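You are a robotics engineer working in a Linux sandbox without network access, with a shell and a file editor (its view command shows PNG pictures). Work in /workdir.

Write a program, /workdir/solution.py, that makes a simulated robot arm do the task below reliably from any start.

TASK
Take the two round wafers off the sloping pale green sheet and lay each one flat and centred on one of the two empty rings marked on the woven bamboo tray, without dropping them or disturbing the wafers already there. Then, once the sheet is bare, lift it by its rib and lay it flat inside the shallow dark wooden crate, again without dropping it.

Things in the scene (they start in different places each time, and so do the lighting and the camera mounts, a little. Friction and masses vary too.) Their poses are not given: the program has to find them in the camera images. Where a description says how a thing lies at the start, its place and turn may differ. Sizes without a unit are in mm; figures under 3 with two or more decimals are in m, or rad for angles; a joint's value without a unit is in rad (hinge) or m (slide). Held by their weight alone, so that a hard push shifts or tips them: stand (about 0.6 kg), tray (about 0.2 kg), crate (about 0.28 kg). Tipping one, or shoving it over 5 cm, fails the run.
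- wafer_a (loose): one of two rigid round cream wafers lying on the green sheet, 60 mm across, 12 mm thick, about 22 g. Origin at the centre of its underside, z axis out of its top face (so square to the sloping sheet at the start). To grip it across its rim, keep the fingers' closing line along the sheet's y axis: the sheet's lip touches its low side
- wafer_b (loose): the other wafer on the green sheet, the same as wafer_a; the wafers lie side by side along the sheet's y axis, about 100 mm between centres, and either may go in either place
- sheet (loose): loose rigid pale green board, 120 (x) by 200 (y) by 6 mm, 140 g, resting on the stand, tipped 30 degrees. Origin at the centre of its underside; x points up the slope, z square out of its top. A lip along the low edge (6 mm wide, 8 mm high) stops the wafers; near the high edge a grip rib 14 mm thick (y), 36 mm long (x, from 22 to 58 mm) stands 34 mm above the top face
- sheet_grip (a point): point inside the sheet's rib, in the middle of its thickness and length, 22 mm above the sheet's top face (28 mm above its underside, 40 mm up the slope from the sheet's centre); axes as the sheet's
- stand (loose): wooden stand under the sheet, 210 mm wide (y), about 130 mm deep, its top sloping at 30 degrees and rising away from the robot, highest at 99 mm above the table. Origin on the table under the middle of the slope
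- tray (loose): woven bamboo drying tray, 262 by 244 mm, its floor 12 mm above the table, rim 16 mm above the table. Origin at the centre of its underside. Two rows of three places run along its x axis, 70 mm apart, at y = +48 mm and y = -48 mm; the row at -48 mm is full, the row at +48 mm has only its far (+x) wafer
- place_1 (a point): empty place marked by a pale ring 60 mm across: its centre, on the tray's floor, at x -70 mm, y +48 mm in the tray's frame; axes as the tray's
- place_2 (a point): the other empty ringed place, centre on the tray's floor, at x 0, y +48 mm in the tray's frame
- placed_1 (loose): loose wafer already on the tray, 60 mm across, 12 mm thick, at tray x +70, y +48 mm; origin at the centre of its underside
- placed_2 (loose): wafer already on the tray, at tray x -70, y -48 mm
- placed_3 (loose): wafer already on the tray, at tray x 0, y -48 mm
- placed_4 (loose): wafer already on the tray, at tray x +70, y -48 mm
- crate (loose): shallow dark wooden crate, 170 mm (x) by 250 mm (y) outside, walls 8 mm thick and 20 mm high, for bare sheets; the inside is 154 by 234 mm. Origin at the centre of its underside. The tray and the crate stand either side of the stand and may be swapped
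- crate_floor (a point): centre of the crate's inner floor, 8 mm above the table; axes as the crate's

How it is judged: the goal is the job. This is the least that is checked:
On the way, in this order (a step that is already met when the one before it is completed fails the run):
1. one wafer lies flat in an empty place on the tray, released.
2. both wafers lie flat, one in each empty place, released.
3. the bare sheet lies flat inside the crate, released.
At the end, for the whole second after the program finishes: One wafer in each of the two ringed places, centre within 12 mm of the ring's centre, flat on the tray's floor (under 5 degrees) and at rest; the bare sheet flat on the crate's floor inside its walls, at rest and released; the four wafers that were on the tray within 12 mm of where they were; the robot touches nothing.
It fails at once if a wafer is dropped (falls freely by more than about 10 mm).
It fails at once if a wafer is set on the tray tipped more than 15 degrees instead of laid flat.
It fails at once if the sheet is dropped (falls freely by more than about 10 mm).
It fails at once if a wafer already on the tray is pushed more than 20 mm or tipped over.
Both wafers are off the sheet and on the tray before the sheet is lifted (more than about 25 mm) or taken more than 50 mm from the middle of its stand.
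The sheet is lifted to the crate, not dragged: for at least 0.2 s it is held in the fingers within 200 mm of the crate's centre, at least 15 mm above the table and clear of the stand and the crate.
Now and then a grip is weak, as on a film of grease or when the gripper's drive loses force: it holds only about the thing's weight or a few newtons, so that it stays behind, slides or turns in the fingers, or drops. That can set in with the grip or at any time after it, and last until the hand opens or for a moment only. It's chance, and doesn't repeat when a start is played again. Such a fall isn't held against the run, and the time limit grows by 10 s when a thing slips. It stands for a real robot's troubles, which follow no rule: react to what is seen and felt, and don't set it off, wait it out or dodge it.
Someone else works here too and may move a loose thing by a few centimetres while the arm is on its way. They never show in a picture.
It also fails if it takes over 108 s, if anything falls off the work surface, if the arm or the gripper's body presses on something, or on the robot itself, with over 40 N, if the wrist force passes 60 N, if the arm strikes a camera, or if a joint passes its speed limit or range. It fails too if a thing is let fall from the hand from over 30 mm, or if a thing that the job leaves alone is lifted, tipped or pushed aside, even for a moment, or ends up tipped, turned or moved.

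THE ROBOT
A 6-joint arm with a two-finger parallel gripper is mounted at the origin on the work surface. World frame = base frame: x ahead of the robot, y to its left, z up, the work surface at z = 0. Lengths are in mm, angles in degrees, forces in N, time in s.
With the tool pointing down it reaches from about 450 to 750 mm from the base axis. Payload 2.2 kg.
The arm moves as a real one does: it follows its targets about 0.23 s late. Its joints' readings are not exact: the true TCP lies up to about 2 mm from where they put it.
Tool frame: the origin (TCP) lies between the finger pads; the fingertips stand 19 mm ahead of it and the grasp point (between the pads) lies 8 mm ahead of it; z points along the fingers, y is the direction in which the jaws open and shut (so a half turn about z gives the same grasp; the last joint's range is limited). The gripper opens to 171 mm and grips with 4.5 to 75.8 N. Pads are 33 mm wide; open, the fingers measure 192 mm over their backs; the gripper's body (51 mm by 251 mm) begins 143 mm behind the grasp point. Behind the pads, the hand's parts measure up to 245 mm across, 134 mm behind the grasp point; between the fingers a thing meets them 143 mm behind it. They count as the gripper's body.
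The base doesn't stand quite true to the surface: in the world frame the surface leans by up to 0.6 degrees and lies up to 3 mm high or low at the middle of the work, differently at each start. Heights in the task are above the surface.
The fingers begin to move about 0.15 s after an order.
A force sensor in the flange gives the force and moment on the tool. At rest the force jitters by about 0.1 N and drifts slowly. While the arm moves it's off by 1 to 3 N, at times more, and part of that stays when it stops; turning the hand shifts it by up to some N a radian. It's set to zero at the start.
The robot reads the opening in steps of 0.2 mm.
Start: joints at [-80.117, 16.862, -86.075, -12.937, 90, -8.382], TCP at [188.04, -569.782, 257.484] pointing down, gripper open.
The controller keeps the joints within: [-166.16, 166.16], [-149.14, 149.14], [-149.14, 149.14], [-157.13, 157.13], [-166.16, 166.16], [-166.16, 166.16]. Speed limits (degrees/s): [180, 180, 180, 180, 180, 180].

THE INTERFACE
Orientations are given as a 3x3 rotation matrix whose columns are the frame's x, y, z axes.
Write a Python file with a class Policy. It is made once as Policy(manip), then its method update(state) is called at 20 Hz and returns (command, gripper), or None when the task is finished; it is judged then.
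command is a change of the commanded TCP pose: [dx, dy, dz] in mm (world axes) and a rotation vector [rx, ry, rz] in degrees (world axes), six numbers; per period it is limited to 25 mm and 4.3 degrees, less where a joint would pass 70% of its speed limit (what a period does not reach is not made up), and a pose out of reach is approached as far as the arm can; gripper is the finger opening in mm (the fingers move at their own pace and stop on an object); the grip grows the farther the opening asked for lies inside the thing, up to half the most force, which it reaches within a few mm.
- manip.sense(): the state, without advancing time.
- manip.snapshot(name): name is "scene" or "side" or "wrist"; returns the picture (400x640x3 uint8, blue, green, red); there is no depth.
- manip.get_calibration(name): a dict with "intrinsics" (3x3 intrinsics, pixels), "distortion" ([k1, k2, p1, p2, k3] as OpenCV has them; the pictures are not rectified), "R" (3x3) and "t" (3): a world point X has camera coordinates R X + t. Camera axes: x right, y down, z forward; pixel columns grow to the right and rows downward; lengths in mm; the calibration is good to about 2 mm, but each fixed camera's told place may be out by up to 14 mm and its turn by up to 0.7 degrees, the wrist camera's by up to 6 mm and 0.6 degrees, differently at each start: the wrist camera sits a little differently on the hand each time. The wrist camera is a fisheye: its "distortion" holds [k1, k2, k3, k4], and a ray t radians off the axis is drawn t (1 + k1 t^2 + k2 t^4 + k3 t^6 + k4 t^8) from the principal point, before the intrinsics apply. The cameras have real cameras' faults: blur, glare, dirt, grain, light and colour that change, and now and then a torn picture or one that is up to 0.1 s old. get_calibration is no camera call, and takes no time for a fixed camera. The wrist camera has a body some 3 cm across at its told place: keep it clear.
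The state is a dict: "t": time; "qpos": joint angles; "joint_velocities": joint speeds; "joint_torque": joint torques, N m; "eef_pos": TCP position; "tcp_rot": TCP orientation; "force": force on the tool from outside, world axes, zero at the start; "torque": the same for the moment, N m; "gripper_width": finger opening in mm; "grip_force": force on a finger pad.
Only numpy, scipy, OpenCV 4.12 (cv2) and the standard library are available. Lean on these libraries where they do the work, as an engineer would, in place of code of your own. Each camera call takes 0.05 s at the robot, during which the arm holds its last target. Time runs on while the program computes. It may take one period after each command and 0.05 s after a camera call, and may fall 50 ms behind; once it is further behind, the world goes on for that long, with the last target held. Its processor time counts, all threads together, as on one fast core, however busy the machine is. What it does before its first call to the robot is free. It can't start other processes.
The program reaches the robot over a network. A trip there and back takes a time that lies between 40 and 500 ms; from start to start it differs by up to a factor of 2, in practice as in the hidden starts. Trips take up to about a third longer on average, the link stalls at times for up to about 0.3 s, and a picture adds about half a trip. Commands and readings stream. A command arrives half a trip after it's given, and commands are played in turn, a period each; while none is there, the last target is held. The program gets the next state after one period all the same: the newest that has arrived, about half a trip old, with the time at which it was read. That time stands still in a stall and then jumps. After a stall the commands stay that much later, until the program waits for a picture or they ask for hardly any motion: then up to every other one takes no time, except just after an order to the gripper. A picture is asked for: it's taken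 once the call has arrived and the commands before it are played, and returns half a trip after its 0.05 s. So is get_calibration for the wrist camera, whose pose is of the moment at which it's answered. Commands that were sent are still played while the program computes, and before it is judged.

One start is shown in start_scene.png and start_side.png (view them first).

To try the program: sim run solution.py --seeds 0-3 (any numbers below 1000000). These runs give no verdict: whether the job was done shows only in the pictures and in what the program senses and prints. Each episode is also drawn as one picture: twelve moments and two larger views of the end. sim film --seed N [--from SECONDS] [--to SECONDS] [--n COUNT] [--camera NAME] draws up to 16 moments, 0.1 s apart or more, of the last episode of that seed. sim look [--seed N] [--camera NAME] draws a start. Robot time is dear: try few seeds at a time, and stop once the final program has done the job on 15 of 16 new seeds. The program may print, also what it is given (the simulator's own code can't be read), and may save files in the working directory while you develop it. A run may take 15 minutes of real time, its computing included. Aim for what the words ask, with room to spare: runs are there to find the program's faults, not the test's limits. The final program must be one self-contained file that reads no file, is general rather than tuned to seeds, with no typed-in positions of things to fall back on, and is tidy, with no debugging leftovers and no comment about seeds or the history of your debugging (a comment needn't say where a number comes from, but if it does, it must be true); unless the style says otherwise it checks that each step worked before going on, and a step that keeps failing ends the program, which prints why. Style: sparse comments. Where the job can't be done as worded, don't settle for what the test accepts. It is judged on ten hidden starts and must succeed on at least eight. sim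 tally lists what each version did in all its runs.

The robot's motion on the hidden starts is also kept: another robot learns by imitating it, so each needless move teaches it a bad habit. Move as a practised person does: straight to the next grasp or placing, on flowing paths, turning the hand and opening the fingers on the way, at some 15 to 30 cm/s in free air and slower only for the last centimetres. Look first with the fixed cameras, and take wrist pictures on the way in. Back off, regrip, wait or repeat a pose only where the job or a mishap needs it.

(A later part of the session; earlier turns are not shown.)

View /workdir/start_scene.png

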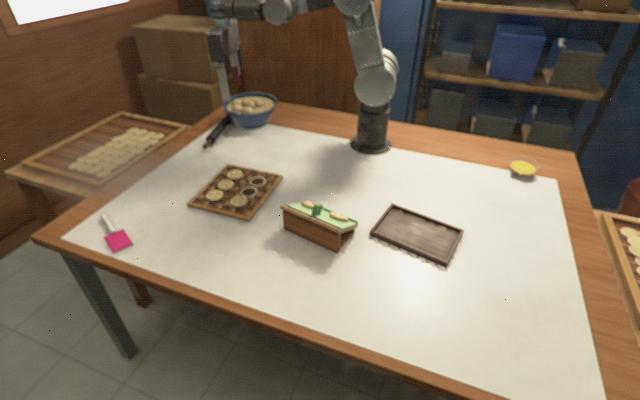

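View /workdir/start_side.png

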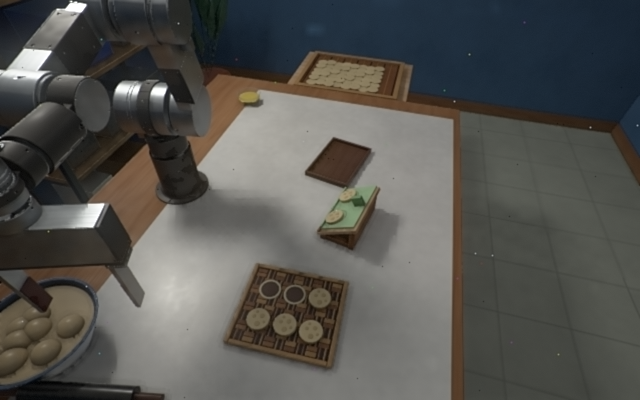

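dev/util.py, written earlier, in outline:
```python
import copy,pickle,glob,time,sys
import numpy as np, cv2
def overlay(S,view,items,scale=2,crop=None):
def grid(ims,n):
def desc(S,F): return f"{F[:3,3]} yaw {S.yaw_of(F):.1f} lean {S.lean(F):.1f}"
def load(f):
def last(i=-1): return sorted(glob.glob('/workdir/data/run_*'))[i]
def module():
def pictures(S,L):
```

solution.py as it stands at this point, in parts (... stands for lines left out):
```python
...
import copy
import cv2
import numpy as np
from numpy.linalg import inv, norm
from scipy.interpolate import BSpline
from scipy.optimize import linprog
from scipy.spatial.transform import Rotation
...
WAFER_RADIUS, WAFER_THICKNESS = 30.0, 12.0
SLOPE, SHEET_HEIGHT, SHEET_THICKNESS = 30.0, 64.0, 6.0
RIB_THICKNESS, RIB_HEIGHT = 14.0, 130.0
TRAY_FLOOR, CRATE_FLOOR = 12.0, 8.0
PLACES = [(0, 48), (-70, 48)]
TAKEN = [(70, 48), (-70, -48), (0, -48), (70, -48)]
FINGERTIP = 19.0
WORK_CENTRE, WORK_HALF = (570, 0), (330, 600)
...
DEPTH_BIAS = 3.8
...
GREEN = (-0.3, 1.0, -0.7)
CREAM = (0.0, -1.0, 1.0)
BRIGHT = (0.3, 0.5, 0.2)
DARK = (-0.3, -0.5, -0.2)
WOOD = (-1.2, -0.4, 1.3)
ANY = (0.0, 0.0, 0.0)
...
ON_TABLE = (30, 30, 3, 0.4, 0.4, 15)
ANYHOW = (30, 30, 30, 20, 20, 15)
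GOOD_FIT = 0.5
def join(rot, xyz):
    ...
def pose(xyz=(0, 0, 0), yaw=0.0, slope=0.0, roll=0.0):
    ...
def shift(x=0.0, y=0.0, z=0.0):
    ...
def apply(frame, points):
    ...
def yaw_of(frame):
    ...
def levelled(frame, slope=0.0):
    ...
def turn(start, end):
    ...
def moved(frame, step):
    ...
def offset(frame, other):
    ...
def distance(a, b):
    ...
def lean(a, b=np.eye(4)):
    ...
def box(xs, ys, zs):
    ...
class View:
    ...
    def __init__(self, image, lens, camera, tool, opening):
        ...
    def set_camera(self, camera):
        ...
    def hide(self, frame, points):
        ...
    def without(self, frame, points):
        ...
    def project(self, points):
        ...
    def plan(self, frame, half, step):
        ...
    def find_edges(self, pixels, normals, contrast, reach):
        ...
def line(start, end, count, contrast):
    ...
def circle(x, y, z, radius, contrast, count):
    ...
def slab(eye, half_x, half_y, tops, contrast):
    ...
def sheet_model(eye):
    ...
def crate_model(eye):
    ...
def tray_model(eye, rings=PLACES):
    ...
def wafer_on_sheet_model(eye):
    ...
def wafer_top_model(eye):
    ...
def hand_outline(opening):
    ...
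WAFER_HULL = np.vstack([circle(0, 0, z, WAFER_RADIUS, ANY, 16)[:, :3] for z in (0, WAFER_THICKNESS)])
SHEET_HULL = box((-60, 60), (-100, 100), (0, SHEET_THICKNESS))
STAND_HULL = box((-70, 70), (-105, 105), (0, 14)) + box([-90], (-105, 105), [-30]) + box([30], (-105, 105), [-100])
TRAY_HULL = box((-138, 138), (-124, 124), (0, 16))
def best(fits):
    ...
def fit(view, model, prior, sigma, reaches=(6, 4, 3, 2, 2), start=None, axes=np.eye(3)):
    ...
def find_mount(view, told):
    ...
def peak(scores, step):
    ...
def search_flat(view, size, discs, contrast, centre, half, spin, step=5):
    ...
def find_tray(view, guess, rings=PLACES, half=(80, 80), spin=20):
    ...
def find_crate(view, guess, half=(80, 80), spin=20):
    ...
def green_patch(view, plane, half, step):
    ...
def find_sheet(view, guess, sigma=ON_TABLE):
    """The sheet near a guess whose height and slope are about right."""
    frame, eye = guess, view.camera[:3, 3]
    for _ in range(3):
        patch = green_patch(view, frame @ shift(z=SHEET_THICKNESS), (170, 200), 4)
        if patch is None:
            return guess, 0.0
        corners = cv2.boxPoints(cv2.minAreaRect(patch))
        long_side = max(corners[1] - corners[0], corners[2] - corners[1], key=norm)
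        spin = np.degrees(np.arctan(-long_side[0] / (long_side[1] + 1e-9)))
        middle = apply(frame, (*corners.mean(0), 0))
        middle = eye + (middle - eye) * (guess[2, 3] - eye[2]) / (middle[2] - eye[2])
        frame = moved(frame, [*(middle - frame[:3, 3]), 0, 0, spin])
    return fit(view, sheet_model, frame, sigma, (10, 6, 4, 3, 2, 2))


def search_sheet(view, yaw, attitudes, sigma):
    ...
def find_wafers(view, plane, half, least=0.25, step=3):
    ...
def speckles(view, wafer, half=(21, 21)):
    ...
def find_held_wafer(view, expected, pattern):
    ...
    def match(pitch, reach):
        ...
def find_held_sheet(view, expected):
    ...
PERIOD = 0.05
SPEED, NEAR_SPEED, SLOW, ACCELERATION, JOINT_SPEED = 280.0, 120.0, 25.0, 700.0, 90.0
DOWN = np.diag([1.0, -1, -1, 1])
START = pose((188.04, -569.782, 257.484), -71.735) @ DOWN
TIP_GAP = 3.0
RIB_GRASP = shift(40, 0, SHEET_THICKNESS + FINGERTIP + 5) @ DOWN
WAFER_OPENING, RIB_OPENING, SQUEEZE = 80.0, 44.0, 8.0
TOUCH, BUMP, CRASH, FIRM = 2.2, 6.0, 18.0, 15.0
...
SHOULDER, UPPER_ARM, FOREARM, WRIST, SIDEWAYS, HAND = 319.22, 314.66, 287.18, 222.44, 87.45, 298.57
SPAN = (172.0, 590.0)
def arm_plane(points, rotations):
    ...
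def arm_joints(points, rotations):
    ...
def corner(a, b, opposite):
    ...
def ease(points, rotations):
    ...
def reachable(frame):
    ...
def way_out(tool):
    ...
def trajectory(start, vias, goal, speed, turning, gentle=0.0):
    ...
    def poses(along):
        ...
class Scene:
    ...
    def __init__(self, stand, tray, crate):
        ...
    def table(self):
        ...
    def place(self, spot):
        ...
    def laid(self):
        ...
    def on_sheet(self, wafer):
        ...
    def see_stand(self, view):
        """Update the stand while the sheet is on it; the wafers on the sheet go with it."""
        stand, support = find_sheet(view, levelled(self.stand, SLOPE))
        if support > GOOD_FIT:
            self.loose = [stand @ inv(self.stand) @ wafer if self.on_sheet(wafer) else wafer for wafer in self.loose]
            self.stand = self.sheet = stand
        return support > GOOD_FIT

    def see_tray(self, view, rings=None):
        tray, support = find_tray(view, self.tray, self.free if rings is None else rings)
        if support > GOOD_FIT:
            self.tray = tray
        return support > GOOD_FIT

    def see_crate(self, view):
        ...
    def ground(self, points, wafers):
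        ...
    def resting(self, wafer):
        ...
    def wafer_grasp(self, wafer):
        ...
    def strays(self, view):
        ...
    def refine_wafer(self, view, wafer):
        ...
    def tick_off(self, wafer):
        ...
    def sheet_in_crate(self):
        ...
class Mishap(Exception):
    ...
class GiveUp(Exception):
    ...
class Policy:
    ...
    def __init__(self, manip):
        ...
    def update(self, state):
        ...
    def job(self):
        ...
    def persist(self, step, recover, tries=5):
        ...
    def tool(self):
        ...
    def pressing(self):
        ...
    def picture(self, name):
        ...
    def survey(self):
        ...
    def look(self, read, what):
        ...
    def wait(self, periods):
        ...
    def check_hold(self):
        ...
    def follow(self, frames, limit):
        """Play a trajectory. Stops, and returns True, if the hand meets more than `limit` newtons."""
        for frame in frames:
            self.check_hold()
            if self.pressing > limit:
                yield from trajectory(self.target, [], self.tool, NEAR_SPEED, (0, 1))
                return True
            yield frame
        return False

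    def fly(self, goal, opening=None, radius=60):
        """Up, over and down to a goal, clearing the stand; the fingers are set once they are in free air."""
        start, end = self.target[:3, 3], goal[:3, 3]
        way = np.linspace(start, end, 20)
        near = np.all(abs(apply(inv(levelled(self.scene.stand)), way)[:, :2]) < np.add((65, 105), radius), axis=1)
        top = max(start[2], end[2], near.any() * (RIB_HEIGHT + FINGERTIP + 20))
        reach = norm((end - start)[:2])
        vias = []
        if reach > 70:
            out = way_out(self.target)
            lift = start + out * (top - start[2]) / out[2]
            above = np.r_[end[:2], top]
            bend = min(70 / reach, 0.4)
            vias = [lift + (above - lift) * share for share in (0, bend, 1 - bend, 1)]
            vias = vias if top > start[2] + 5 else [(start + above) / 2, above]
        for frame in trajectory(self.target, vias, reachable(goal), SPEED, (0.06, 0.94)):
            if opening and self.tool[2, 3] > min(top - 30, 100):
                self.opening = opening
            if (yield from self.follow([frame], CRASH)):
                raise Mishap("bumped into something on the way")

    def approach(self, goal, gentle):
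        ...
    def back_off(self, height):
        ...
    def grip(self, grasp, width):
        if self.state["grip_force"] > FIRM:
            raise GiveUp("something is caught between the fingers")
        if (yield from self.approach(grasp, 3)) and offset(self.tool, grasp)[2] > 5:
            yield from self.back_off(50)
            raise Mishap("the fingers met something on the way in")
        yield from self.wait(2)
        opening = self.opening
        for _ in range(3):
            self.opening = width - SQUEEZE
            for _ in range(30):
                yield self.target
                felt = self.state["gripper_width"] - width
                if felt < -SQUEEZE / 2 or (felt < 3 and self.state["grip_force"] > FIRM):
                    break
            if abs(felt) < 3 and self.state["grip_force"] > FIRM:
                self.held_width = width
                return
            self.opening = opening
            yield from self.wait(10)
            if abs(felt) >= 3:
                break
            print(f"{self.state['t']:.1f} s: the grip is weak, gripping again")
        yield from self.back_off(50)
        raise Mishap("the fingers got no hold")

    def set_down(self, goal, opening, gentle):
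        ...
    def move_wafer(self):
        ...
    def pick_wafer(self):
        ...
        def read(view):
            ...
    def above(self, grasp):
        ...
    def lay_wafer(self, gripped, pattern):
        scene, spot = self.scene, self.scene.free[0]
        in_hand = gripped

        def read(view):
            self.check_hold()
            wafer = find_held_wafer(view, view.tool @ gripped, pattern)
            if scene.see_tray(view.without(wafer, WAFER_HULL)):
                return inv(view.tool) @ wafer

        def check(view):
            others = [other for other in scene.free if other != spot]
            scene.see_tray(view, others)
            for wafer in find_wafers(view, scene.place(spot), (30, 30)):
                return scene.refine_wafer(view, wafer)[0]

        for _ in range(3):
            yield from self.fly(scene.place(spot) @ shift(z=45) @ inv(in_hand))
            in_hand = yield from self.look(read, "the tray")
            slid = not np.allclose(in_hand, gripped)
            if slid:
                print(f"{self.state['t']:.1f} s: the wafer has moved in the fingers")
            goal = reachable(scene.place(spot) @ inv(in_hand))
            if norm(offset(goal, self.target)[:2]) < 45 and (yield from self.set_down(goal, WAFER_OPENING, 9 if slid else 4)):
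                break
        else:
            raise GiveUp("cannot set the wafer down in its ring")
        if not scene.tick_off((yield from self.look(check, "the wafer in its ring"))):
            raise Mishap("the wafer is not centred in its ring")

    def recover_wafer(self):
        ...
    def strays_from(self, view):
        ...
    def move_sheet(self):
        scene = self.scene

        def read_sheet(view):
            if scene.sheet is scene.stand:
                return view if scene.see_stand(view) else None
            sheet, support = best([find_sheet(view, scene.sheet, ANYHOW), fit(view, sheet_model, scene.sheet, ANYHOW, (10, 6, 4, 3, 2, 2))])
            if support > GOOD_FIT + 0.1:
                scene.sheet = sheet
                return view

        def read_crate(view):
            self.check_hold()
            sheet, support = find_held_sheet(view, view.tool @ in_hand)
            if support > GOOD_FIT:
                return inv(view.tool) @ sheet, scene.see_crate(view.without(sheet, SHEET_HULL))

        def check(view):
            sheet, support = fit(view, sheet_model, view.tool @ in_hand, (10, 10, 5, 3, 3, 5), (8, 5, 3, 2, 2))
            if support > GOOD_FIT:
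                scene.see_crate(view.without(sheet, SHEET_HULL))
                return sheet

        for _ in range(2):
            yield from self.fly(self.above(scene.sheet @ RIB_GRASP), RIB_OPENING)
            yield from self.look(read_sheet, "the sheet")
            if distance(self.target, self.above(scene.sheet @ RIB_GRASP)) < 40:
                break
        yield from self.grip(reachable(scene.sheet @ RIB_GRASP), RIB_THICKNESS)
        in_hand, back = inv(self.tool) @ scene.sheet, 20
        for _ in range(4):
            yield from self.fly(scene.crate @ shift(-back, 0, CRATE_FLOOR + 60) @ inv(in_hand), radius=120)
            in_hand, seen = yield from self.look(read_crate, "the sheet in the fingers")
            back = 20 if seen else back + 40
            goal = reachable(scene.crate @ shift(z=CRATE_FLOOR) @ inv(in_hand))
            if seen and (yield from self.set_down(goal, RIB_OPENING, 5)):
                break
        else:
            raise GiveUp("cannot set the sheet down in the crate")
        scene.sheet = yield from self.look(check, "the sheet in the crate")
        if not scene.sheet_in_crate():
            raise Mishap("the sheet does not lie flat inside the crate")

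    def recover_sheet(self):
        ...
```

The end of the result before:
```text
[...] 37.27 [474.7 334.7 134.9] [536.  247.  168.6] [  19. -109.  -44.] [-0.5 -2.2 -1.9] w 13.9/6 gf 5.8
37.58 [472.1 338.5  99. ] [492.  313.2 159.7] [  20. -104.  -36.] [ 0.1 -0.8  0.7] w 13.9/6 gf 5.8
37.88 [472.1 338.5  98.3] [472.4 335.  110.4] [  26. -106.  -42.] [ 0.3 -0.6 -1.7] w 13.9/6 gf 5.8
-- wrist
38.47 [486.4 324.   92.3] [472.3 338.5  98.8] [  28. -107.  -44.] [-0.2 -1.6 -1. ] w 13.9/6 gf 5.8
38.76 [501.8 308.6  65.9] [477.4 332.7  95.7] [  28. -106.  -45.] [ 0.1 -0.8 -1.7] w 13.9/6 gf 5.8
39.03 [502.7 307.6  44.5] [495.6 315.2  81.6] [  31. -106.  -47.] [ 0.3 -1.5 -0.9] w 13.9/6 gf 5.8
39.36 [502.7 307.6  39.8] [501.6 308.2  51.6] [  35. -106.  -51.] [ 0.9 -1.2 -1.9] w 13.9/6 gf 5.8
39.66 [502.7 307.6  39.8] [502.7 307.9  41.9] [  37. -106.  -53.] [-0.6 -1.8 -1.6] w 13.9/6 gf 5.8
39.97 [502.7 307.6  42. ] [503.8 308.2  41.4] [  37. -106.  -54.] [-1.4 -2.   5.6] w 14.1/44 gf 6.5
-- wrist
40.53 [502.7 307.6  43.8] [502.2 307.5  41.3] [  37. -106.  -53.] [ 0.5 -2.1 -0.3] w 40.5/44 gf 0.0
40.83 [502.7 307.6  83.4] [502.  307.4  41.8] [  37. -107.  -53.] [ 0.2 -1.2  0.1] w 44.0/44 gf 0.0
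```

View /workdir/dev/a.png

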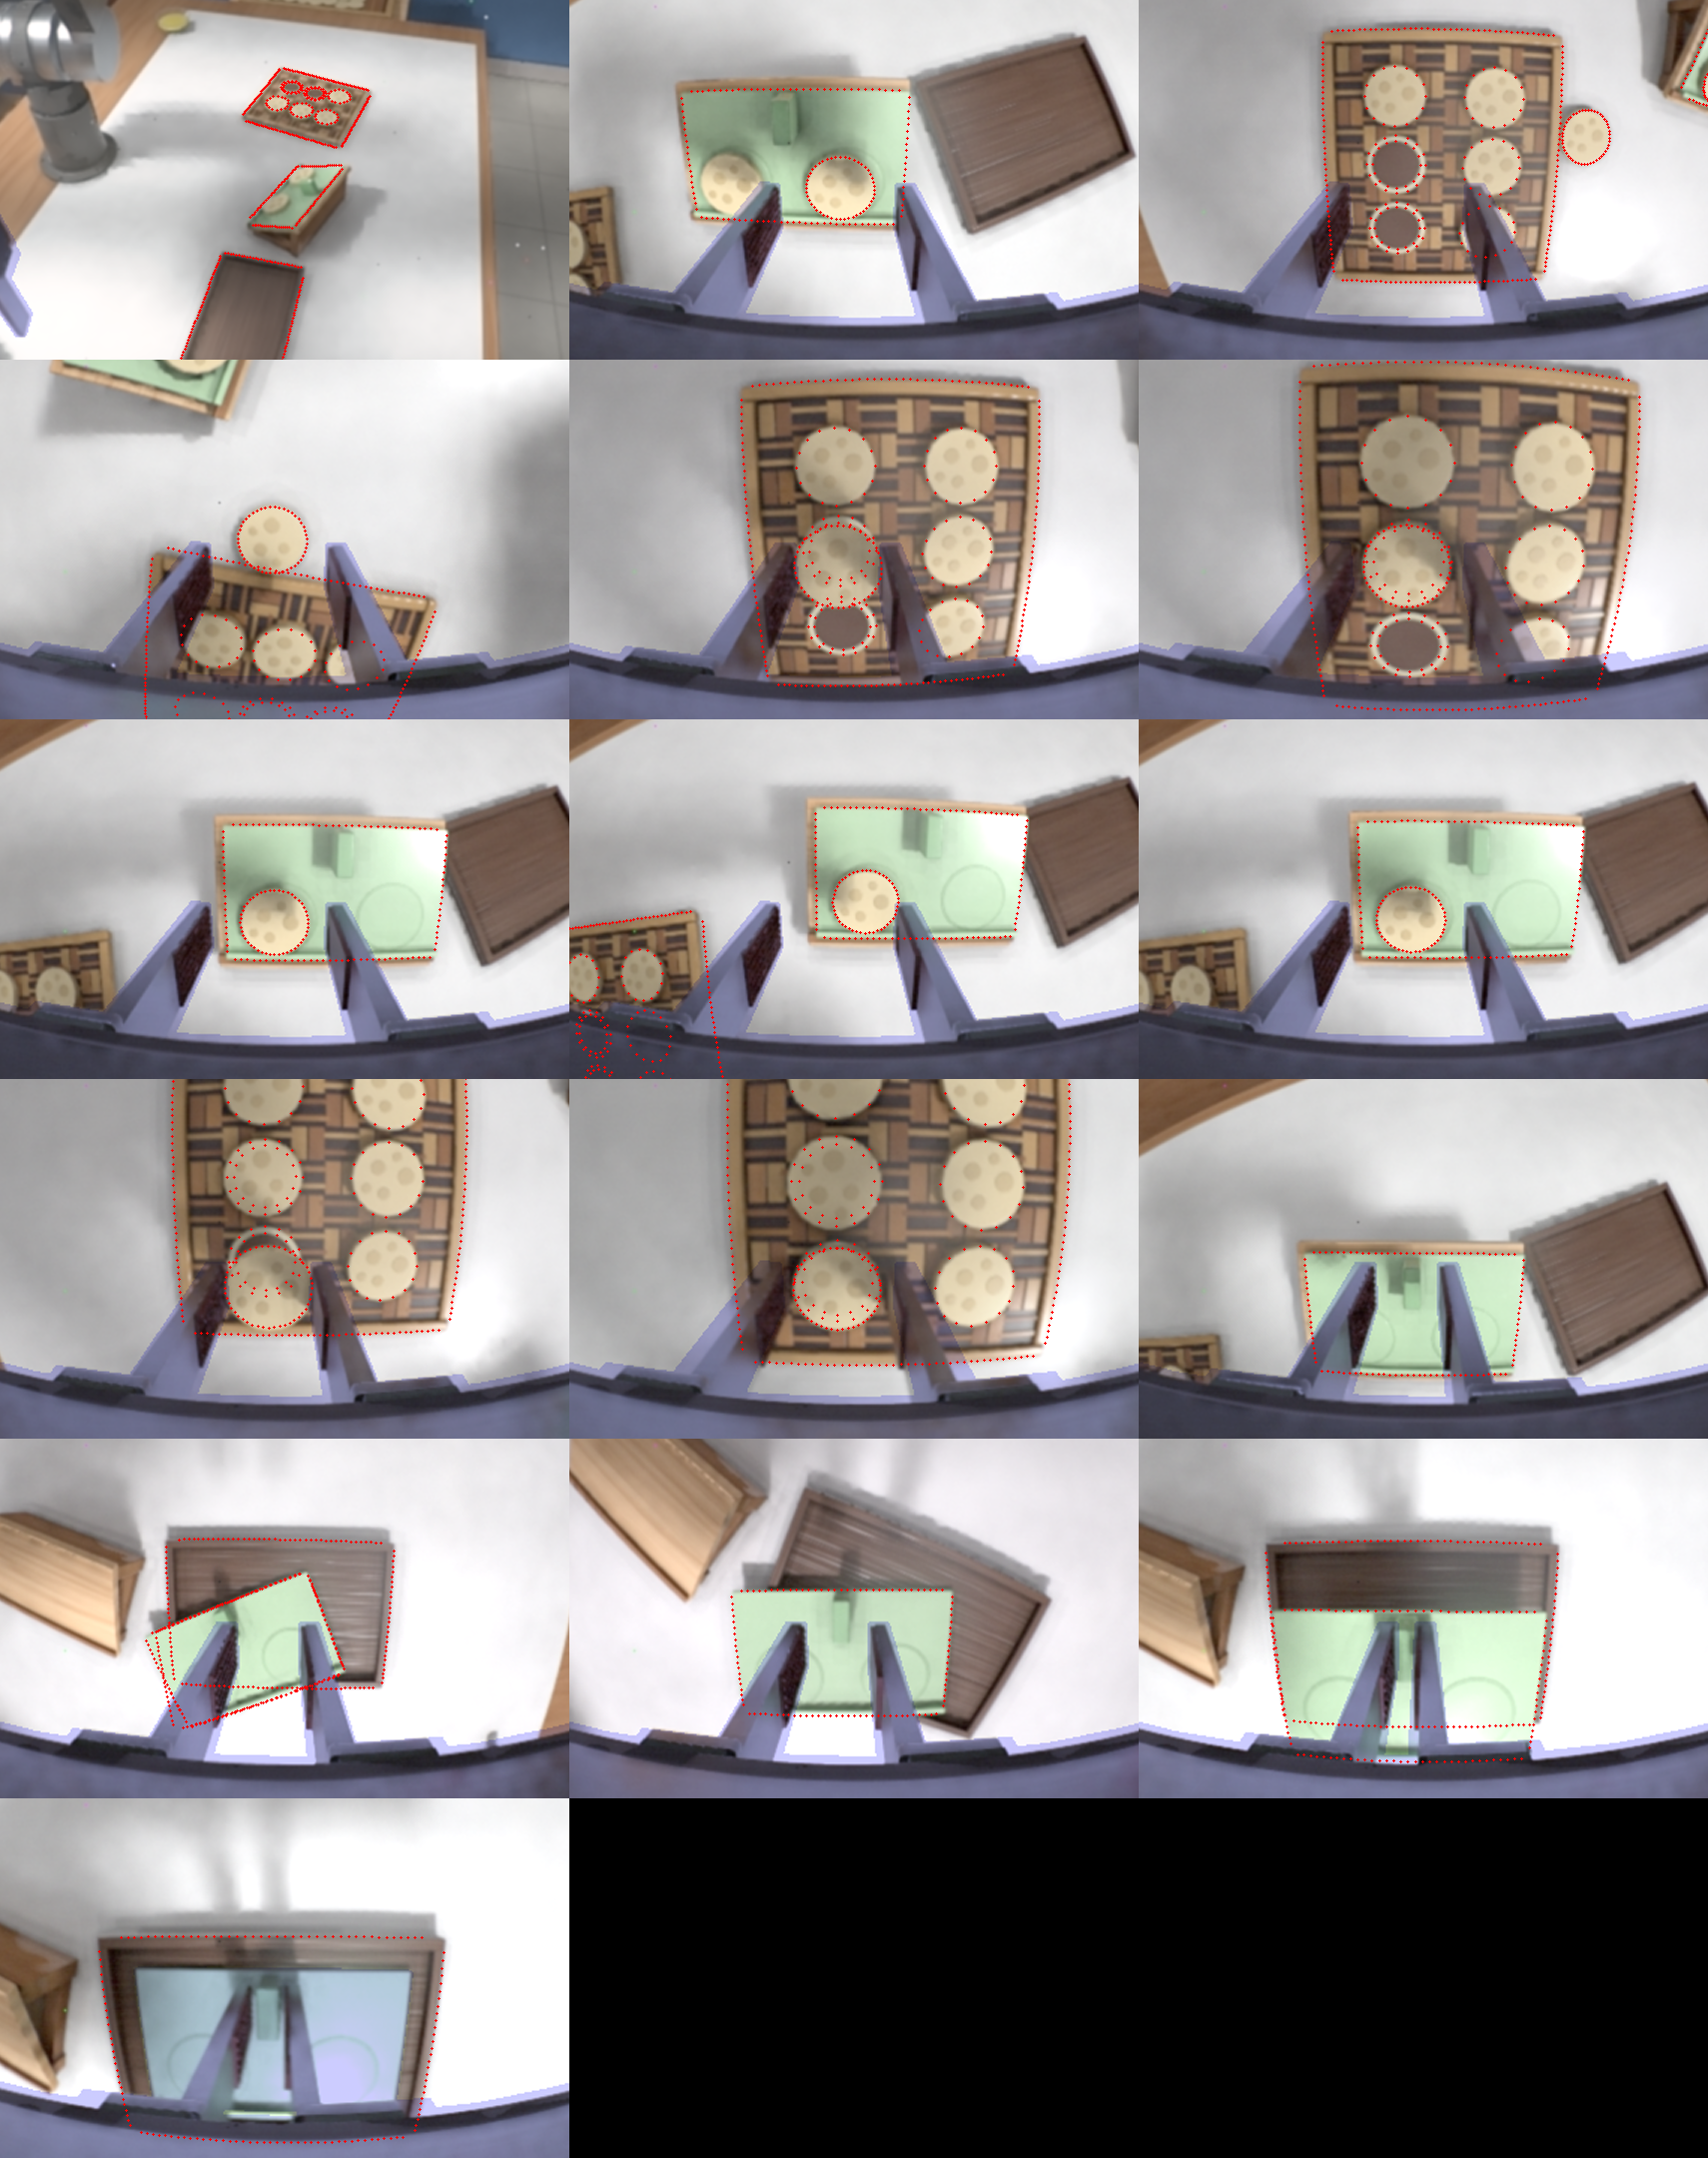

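```bash
cd /workdir; python3 - <<'E'
s=open('solution.py').read()
def R(a,b):
    global s
    assert s.count(a)==1,a
    s=s.replace(a,b)
R('''    return fit(view, sheet_model, frame, sigma, (10, 6, 4, 3, 2, 2))
''','''    frame, support = fit(view, sheet_model, frame, sigma, (10, 6, 4, 3, 2, 2))
    half_turned = frame[:3, 1] @ guess[:3, 1] < 0.1
    return frame, 0.0 if half_turned else support
''')
a=s.index("        top = max(start[2], end[2]"); b=s.index("        for frame in trajectory(self.target, vias, reachable(goal)")
s=s[:a]+'''        reach = norm((end - start)[:2])
        top = max(start[2], end[2], RIB_HEIGHT + FINGERTIP + 20 if near.any() and reach > 70 else 0)
        out = way_out(self.target)
        lift, above = start + out * (top - start[2]) / out[2], np.r_[end[:2], top]
        inset = (above - lift) * 70 / max(reach, 175)
        vias = [lift, lift + inset] * bool(top > start[2] + 15) + [above - inset, above] * bool(top > end[2] + 15)
'''+s[b:]
R("            if self.pressing > limit:\n","            if self.pressing > limit or norm(self.state[\"force\"] - self.rest_force) > CRASH:\n")
R('''            if support > GOOD_FIT:
                return inv(view.tool) @ sheet, scene.see_crate(view.without(sheet, SHEET_HULL))
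''','''            sheet = sheet if support > GOOD_FIT else view.tool @ in_hand
            return inv(view.tool) @ sheet, scene.see_crate(view.without(sheet, SHEET_HULL))
''')
R('''            if scene.see_tray(view.without(wafer, WAFER_HULL)):
                return inv(view.tool) @ wafer
''','''            return inv(view.tool) @ wafer, scene.see_tray(view.without(wafer, WAFER_HULL))
''')
R('''        for _ in range(3):
            yield from self.fly(scene.place(spot) @ shift(z=45) @ inv(in_hand))
            in_hand = yield from self.look(read, "the tray")
''','''        for _ in range(4):
            yield from self.fly(scene.place(spot) @ shift(z=height) @ inv(in_hand))
            in_hand, seen = yield from self.look(read, "the tray")
            height = 45 if seen else height + 30
''')
R("        in_hand = gripped\n","        in_hand, height = gripped, 45\n")
R("if norm(offset(goal, self.target)[:2]) < 45 and (yield","if seen and (yield")
open('solution.py','w').write(s)
E
python3 dev/paths.py | paste - - - ; cat > dev/t7.py <<'E'
import sys; sys.path.insert(0,'dev')
from util import *
S=module(); globals().update({k:v for k,v in S.__dict__.items() if not k.startswith('__')})
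d=pickle.load(open(sorted(glob.glob('data/p0_*'))[0],'rb')); C=shift(*WORK_CENTRE); half=np.subtract(WORK_HALF,130); low=[]; ims=[]
for s in range(80):
    c=d['side_cal']; v=View(cv2.imread(f'looks/side_{s}.png'),c,inv(join(c['R'],c['t'])),START,171)
    st=search_sheet(v,0,[(SHEET_HEIGHT,SLOPE,0)],ON_TABLE); u=v.without(st[0],STAND_HULL); tr=find_tray(u,C,PLACES,half,48); cr=find_crate(u.without(tr[0],TRAY_HULL),C,half,48)
    sc=Scene(st[0],tr[0],cr[0]); W=sc.strays(v); on=sum(sc.on_sheet(w) for w in W)
    if min(st[1],tr[1],cr[1])<.6 or on!=2 or len(W)!=2:
        print(s,'%.2f %.2f %.2f'%(st[1],tr[1],cr[1]),on,[offset(tr[0],w).round() for w in W if not sc.on_sheet(w)])
        ims.append(overlay(S,v,[(sheet_model,st[0]),(tray_model,tr[0]),(crate_model,cr[0])]+[(wafer_top_model,w) for w in W],1.6,(200,110,420,380)))
cv2.imwrite('dev/a.png',grid(ims[:20],5))
E
python3 dev/t7.py
```

View /workdir/dev/a.png

```text
time rib stand qd q3 q4 ratio tilt	to0 	   [   2.75   34.38   64.37   54.35 -147.25 -120.11    1.07   18.7 ] 
   [   3.3    37.59   68.68   90.92 -124.85  -85.83    1.09   30.  ]	in 	   [   1.05   20.07   -1.9    24.05 -147.26 -139.55    1.     22.29] 
   [   1.05   22.56    3.     96.36 -117.14  -96.      1.     30.  ]	carry 	   [   1.75   19.3    22.56   57.38 -147.26 -139.55    1.24    0.  ] 
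   [   2.85   22.67   31.39  116.19 -120.3   -96.      1.74    9.16]	lay 	   [   0.85  182.9    64.56   15.19 -132.91  -69.27    1.      0.  ] 
   [  0.85 453.08 342.52  29.7  -60.14 -22.99   1.01   9.16]	to1 	   [   1.95   30.8    46.04   62.27 -147.26 -120.1     1.23   20.32] 
   [   2.45   36.51   68.68   91.43 -118.47  -75.91    1.33   30.  ]	torib 	   [   1.7    33.09   57.74   52.44 -145.3  -107.37    1.12   30.  ] 
   [   2.6    43.19   70.68   91.05 -117.87  -85.84    1.2    30.  ]	rib 	   [   1.05   15.      5.     22.16 -143.86 -120.98    1.     30.  ] 
   [   1.05   15.      5.     37.08 -109.33  -90.54    1.     30.  ]	sheet 	   [   1.85   -4.81   25.85   54.82 -142.83 -120.98    1.17    0.  ] 
   [   2.55   -3.7    26.73   90.74 -110.37  -90.54    1.3     0.  ]		
0 0.77 0.96 1.00 0 []
1 0.77 0.92 1.00 0 []
2 0.69 0.85 0.83 0 []
3 0.73 1.00 1.00 0 []
4 0.83 0.68 0.70 0 []
5 0.87 0.81 0.98 0 []
6 0.90 0.80 0.85 0 [array([  -9., -138.,    9.]), array([ 102., -144.,    9.])]
7 0.84 0.91 1.00 0 []
8 0.81 0.74 0.51 0 []
9 0.93 0.91 0.99 0 []
10 0.75 0.82 0.96 0 []
11 0.55 0.70 0.54 0 []
12 0.88 0.66 1.00 1 []
13 0.94 0.72 1.00 0 []
14 0.91 0.86 1.00 0 []
15 0.79 0.86 0.50 0 []
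16 0.83 0.89 1.00 0 []
17 0.89 0.90 0.99 0 []
18 0.85 0.86 0.70 0 []
19 0.67 0.66 0.31 0 []
20 0.81 0.77 0.79 0 []
21 0.87 0.91 0.92 0 []
22 0.79 0.67 0.51 0 []
23 0.79 0.89 1.00 0 []
24 0.84 0.93 0.98 0 []
25 0.83 0.76 1.00 0 []
26 0.91 0.86 0.70 0 []
27 0.68 0.86 1.00 1 []
28 0.67 0.82 1.00 0 [array([115., 195.,   6.])]
29 0.88 0.82 0.92 0 []
30 0.94 0.84 1.00 0 [array([  79., -139.,    9.])]
31 0.29 0.57 0.70 1 [array([ 21., 432.,   6.])]
32 0.83 0.65 0.80 0 []
33 0.80 0.83 1.00 0 []
34 0.67 0.86 1.00 0 []
35 0.86 0.86 0.92 0 []
36 0.69 0.61 0.50 0 []
37 0.92 0.83 0.97 0 []
38 0.92 0.85 0.57 0 []
39 0.85 0.47 0.50 0 []
40 0.80 0.90 1.00 0 []
41 0.73 0.88 0.98 0 []
42 0.94 0.73 0.74 0 []
43 0.82 0.64 0.89 0 []
44 0.61 0.99 0.83 1 []
45 0.85 0.84 0.70 0 []
46 0.77 0.59 0.70 0 []
48 0.92 0.89 0.50 0 []
49 0.84 0.78 1.00 0 []
50 0.90 0.78 0.99 0 []
51 0.91 0.77 0.80 0 []
52 0.85 0.85 1.00 1 []
53 0.89 0.86 0.99 0 [array([ 120., -125.,   14.])]
54 0.85 0.87 1.00 0 []
55 0.78 0.90 0.50 0 []
56 0.58 0.69 0.54 0 []
57 0.80 0.87 0.88 0 []
58 0.82 0.85 1.00 0 []
59 0.81 0.81 0.90 0 []
60 0.93 0.79 0.84 0 []
61 0.92 0.81 0.89 1 []
62 0.75 0.85 1.00 0 [array([ 132., -124.,   12.])]
63 0.80 0.96 0.98 1 []
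64 0.84 0.89 0.83 0 []
65 0.81 0.75 0.89 1 []
66 0.87 0.87 1.00 0 []
67 0.76 0.88 1.00 0 []
68 0.89 0.74 1.00 0 []
70 0.92 0.70 0.90 0 []
71 0.87 0.75 0.50 0 []
72 0.74 0.96 0.99 0 []
73 0.88 0.81 1.00 1 []
74 0.86 0.78 0.63 0 []
75 0.66 0.84 1.00 0 []
76 0.80 0.86 0.94 0 []
77 0.77 0.92 1.00 0 []
78 1.00 0.83 0.88 1 []
79 0.81 0.85 1.00 0 []
```

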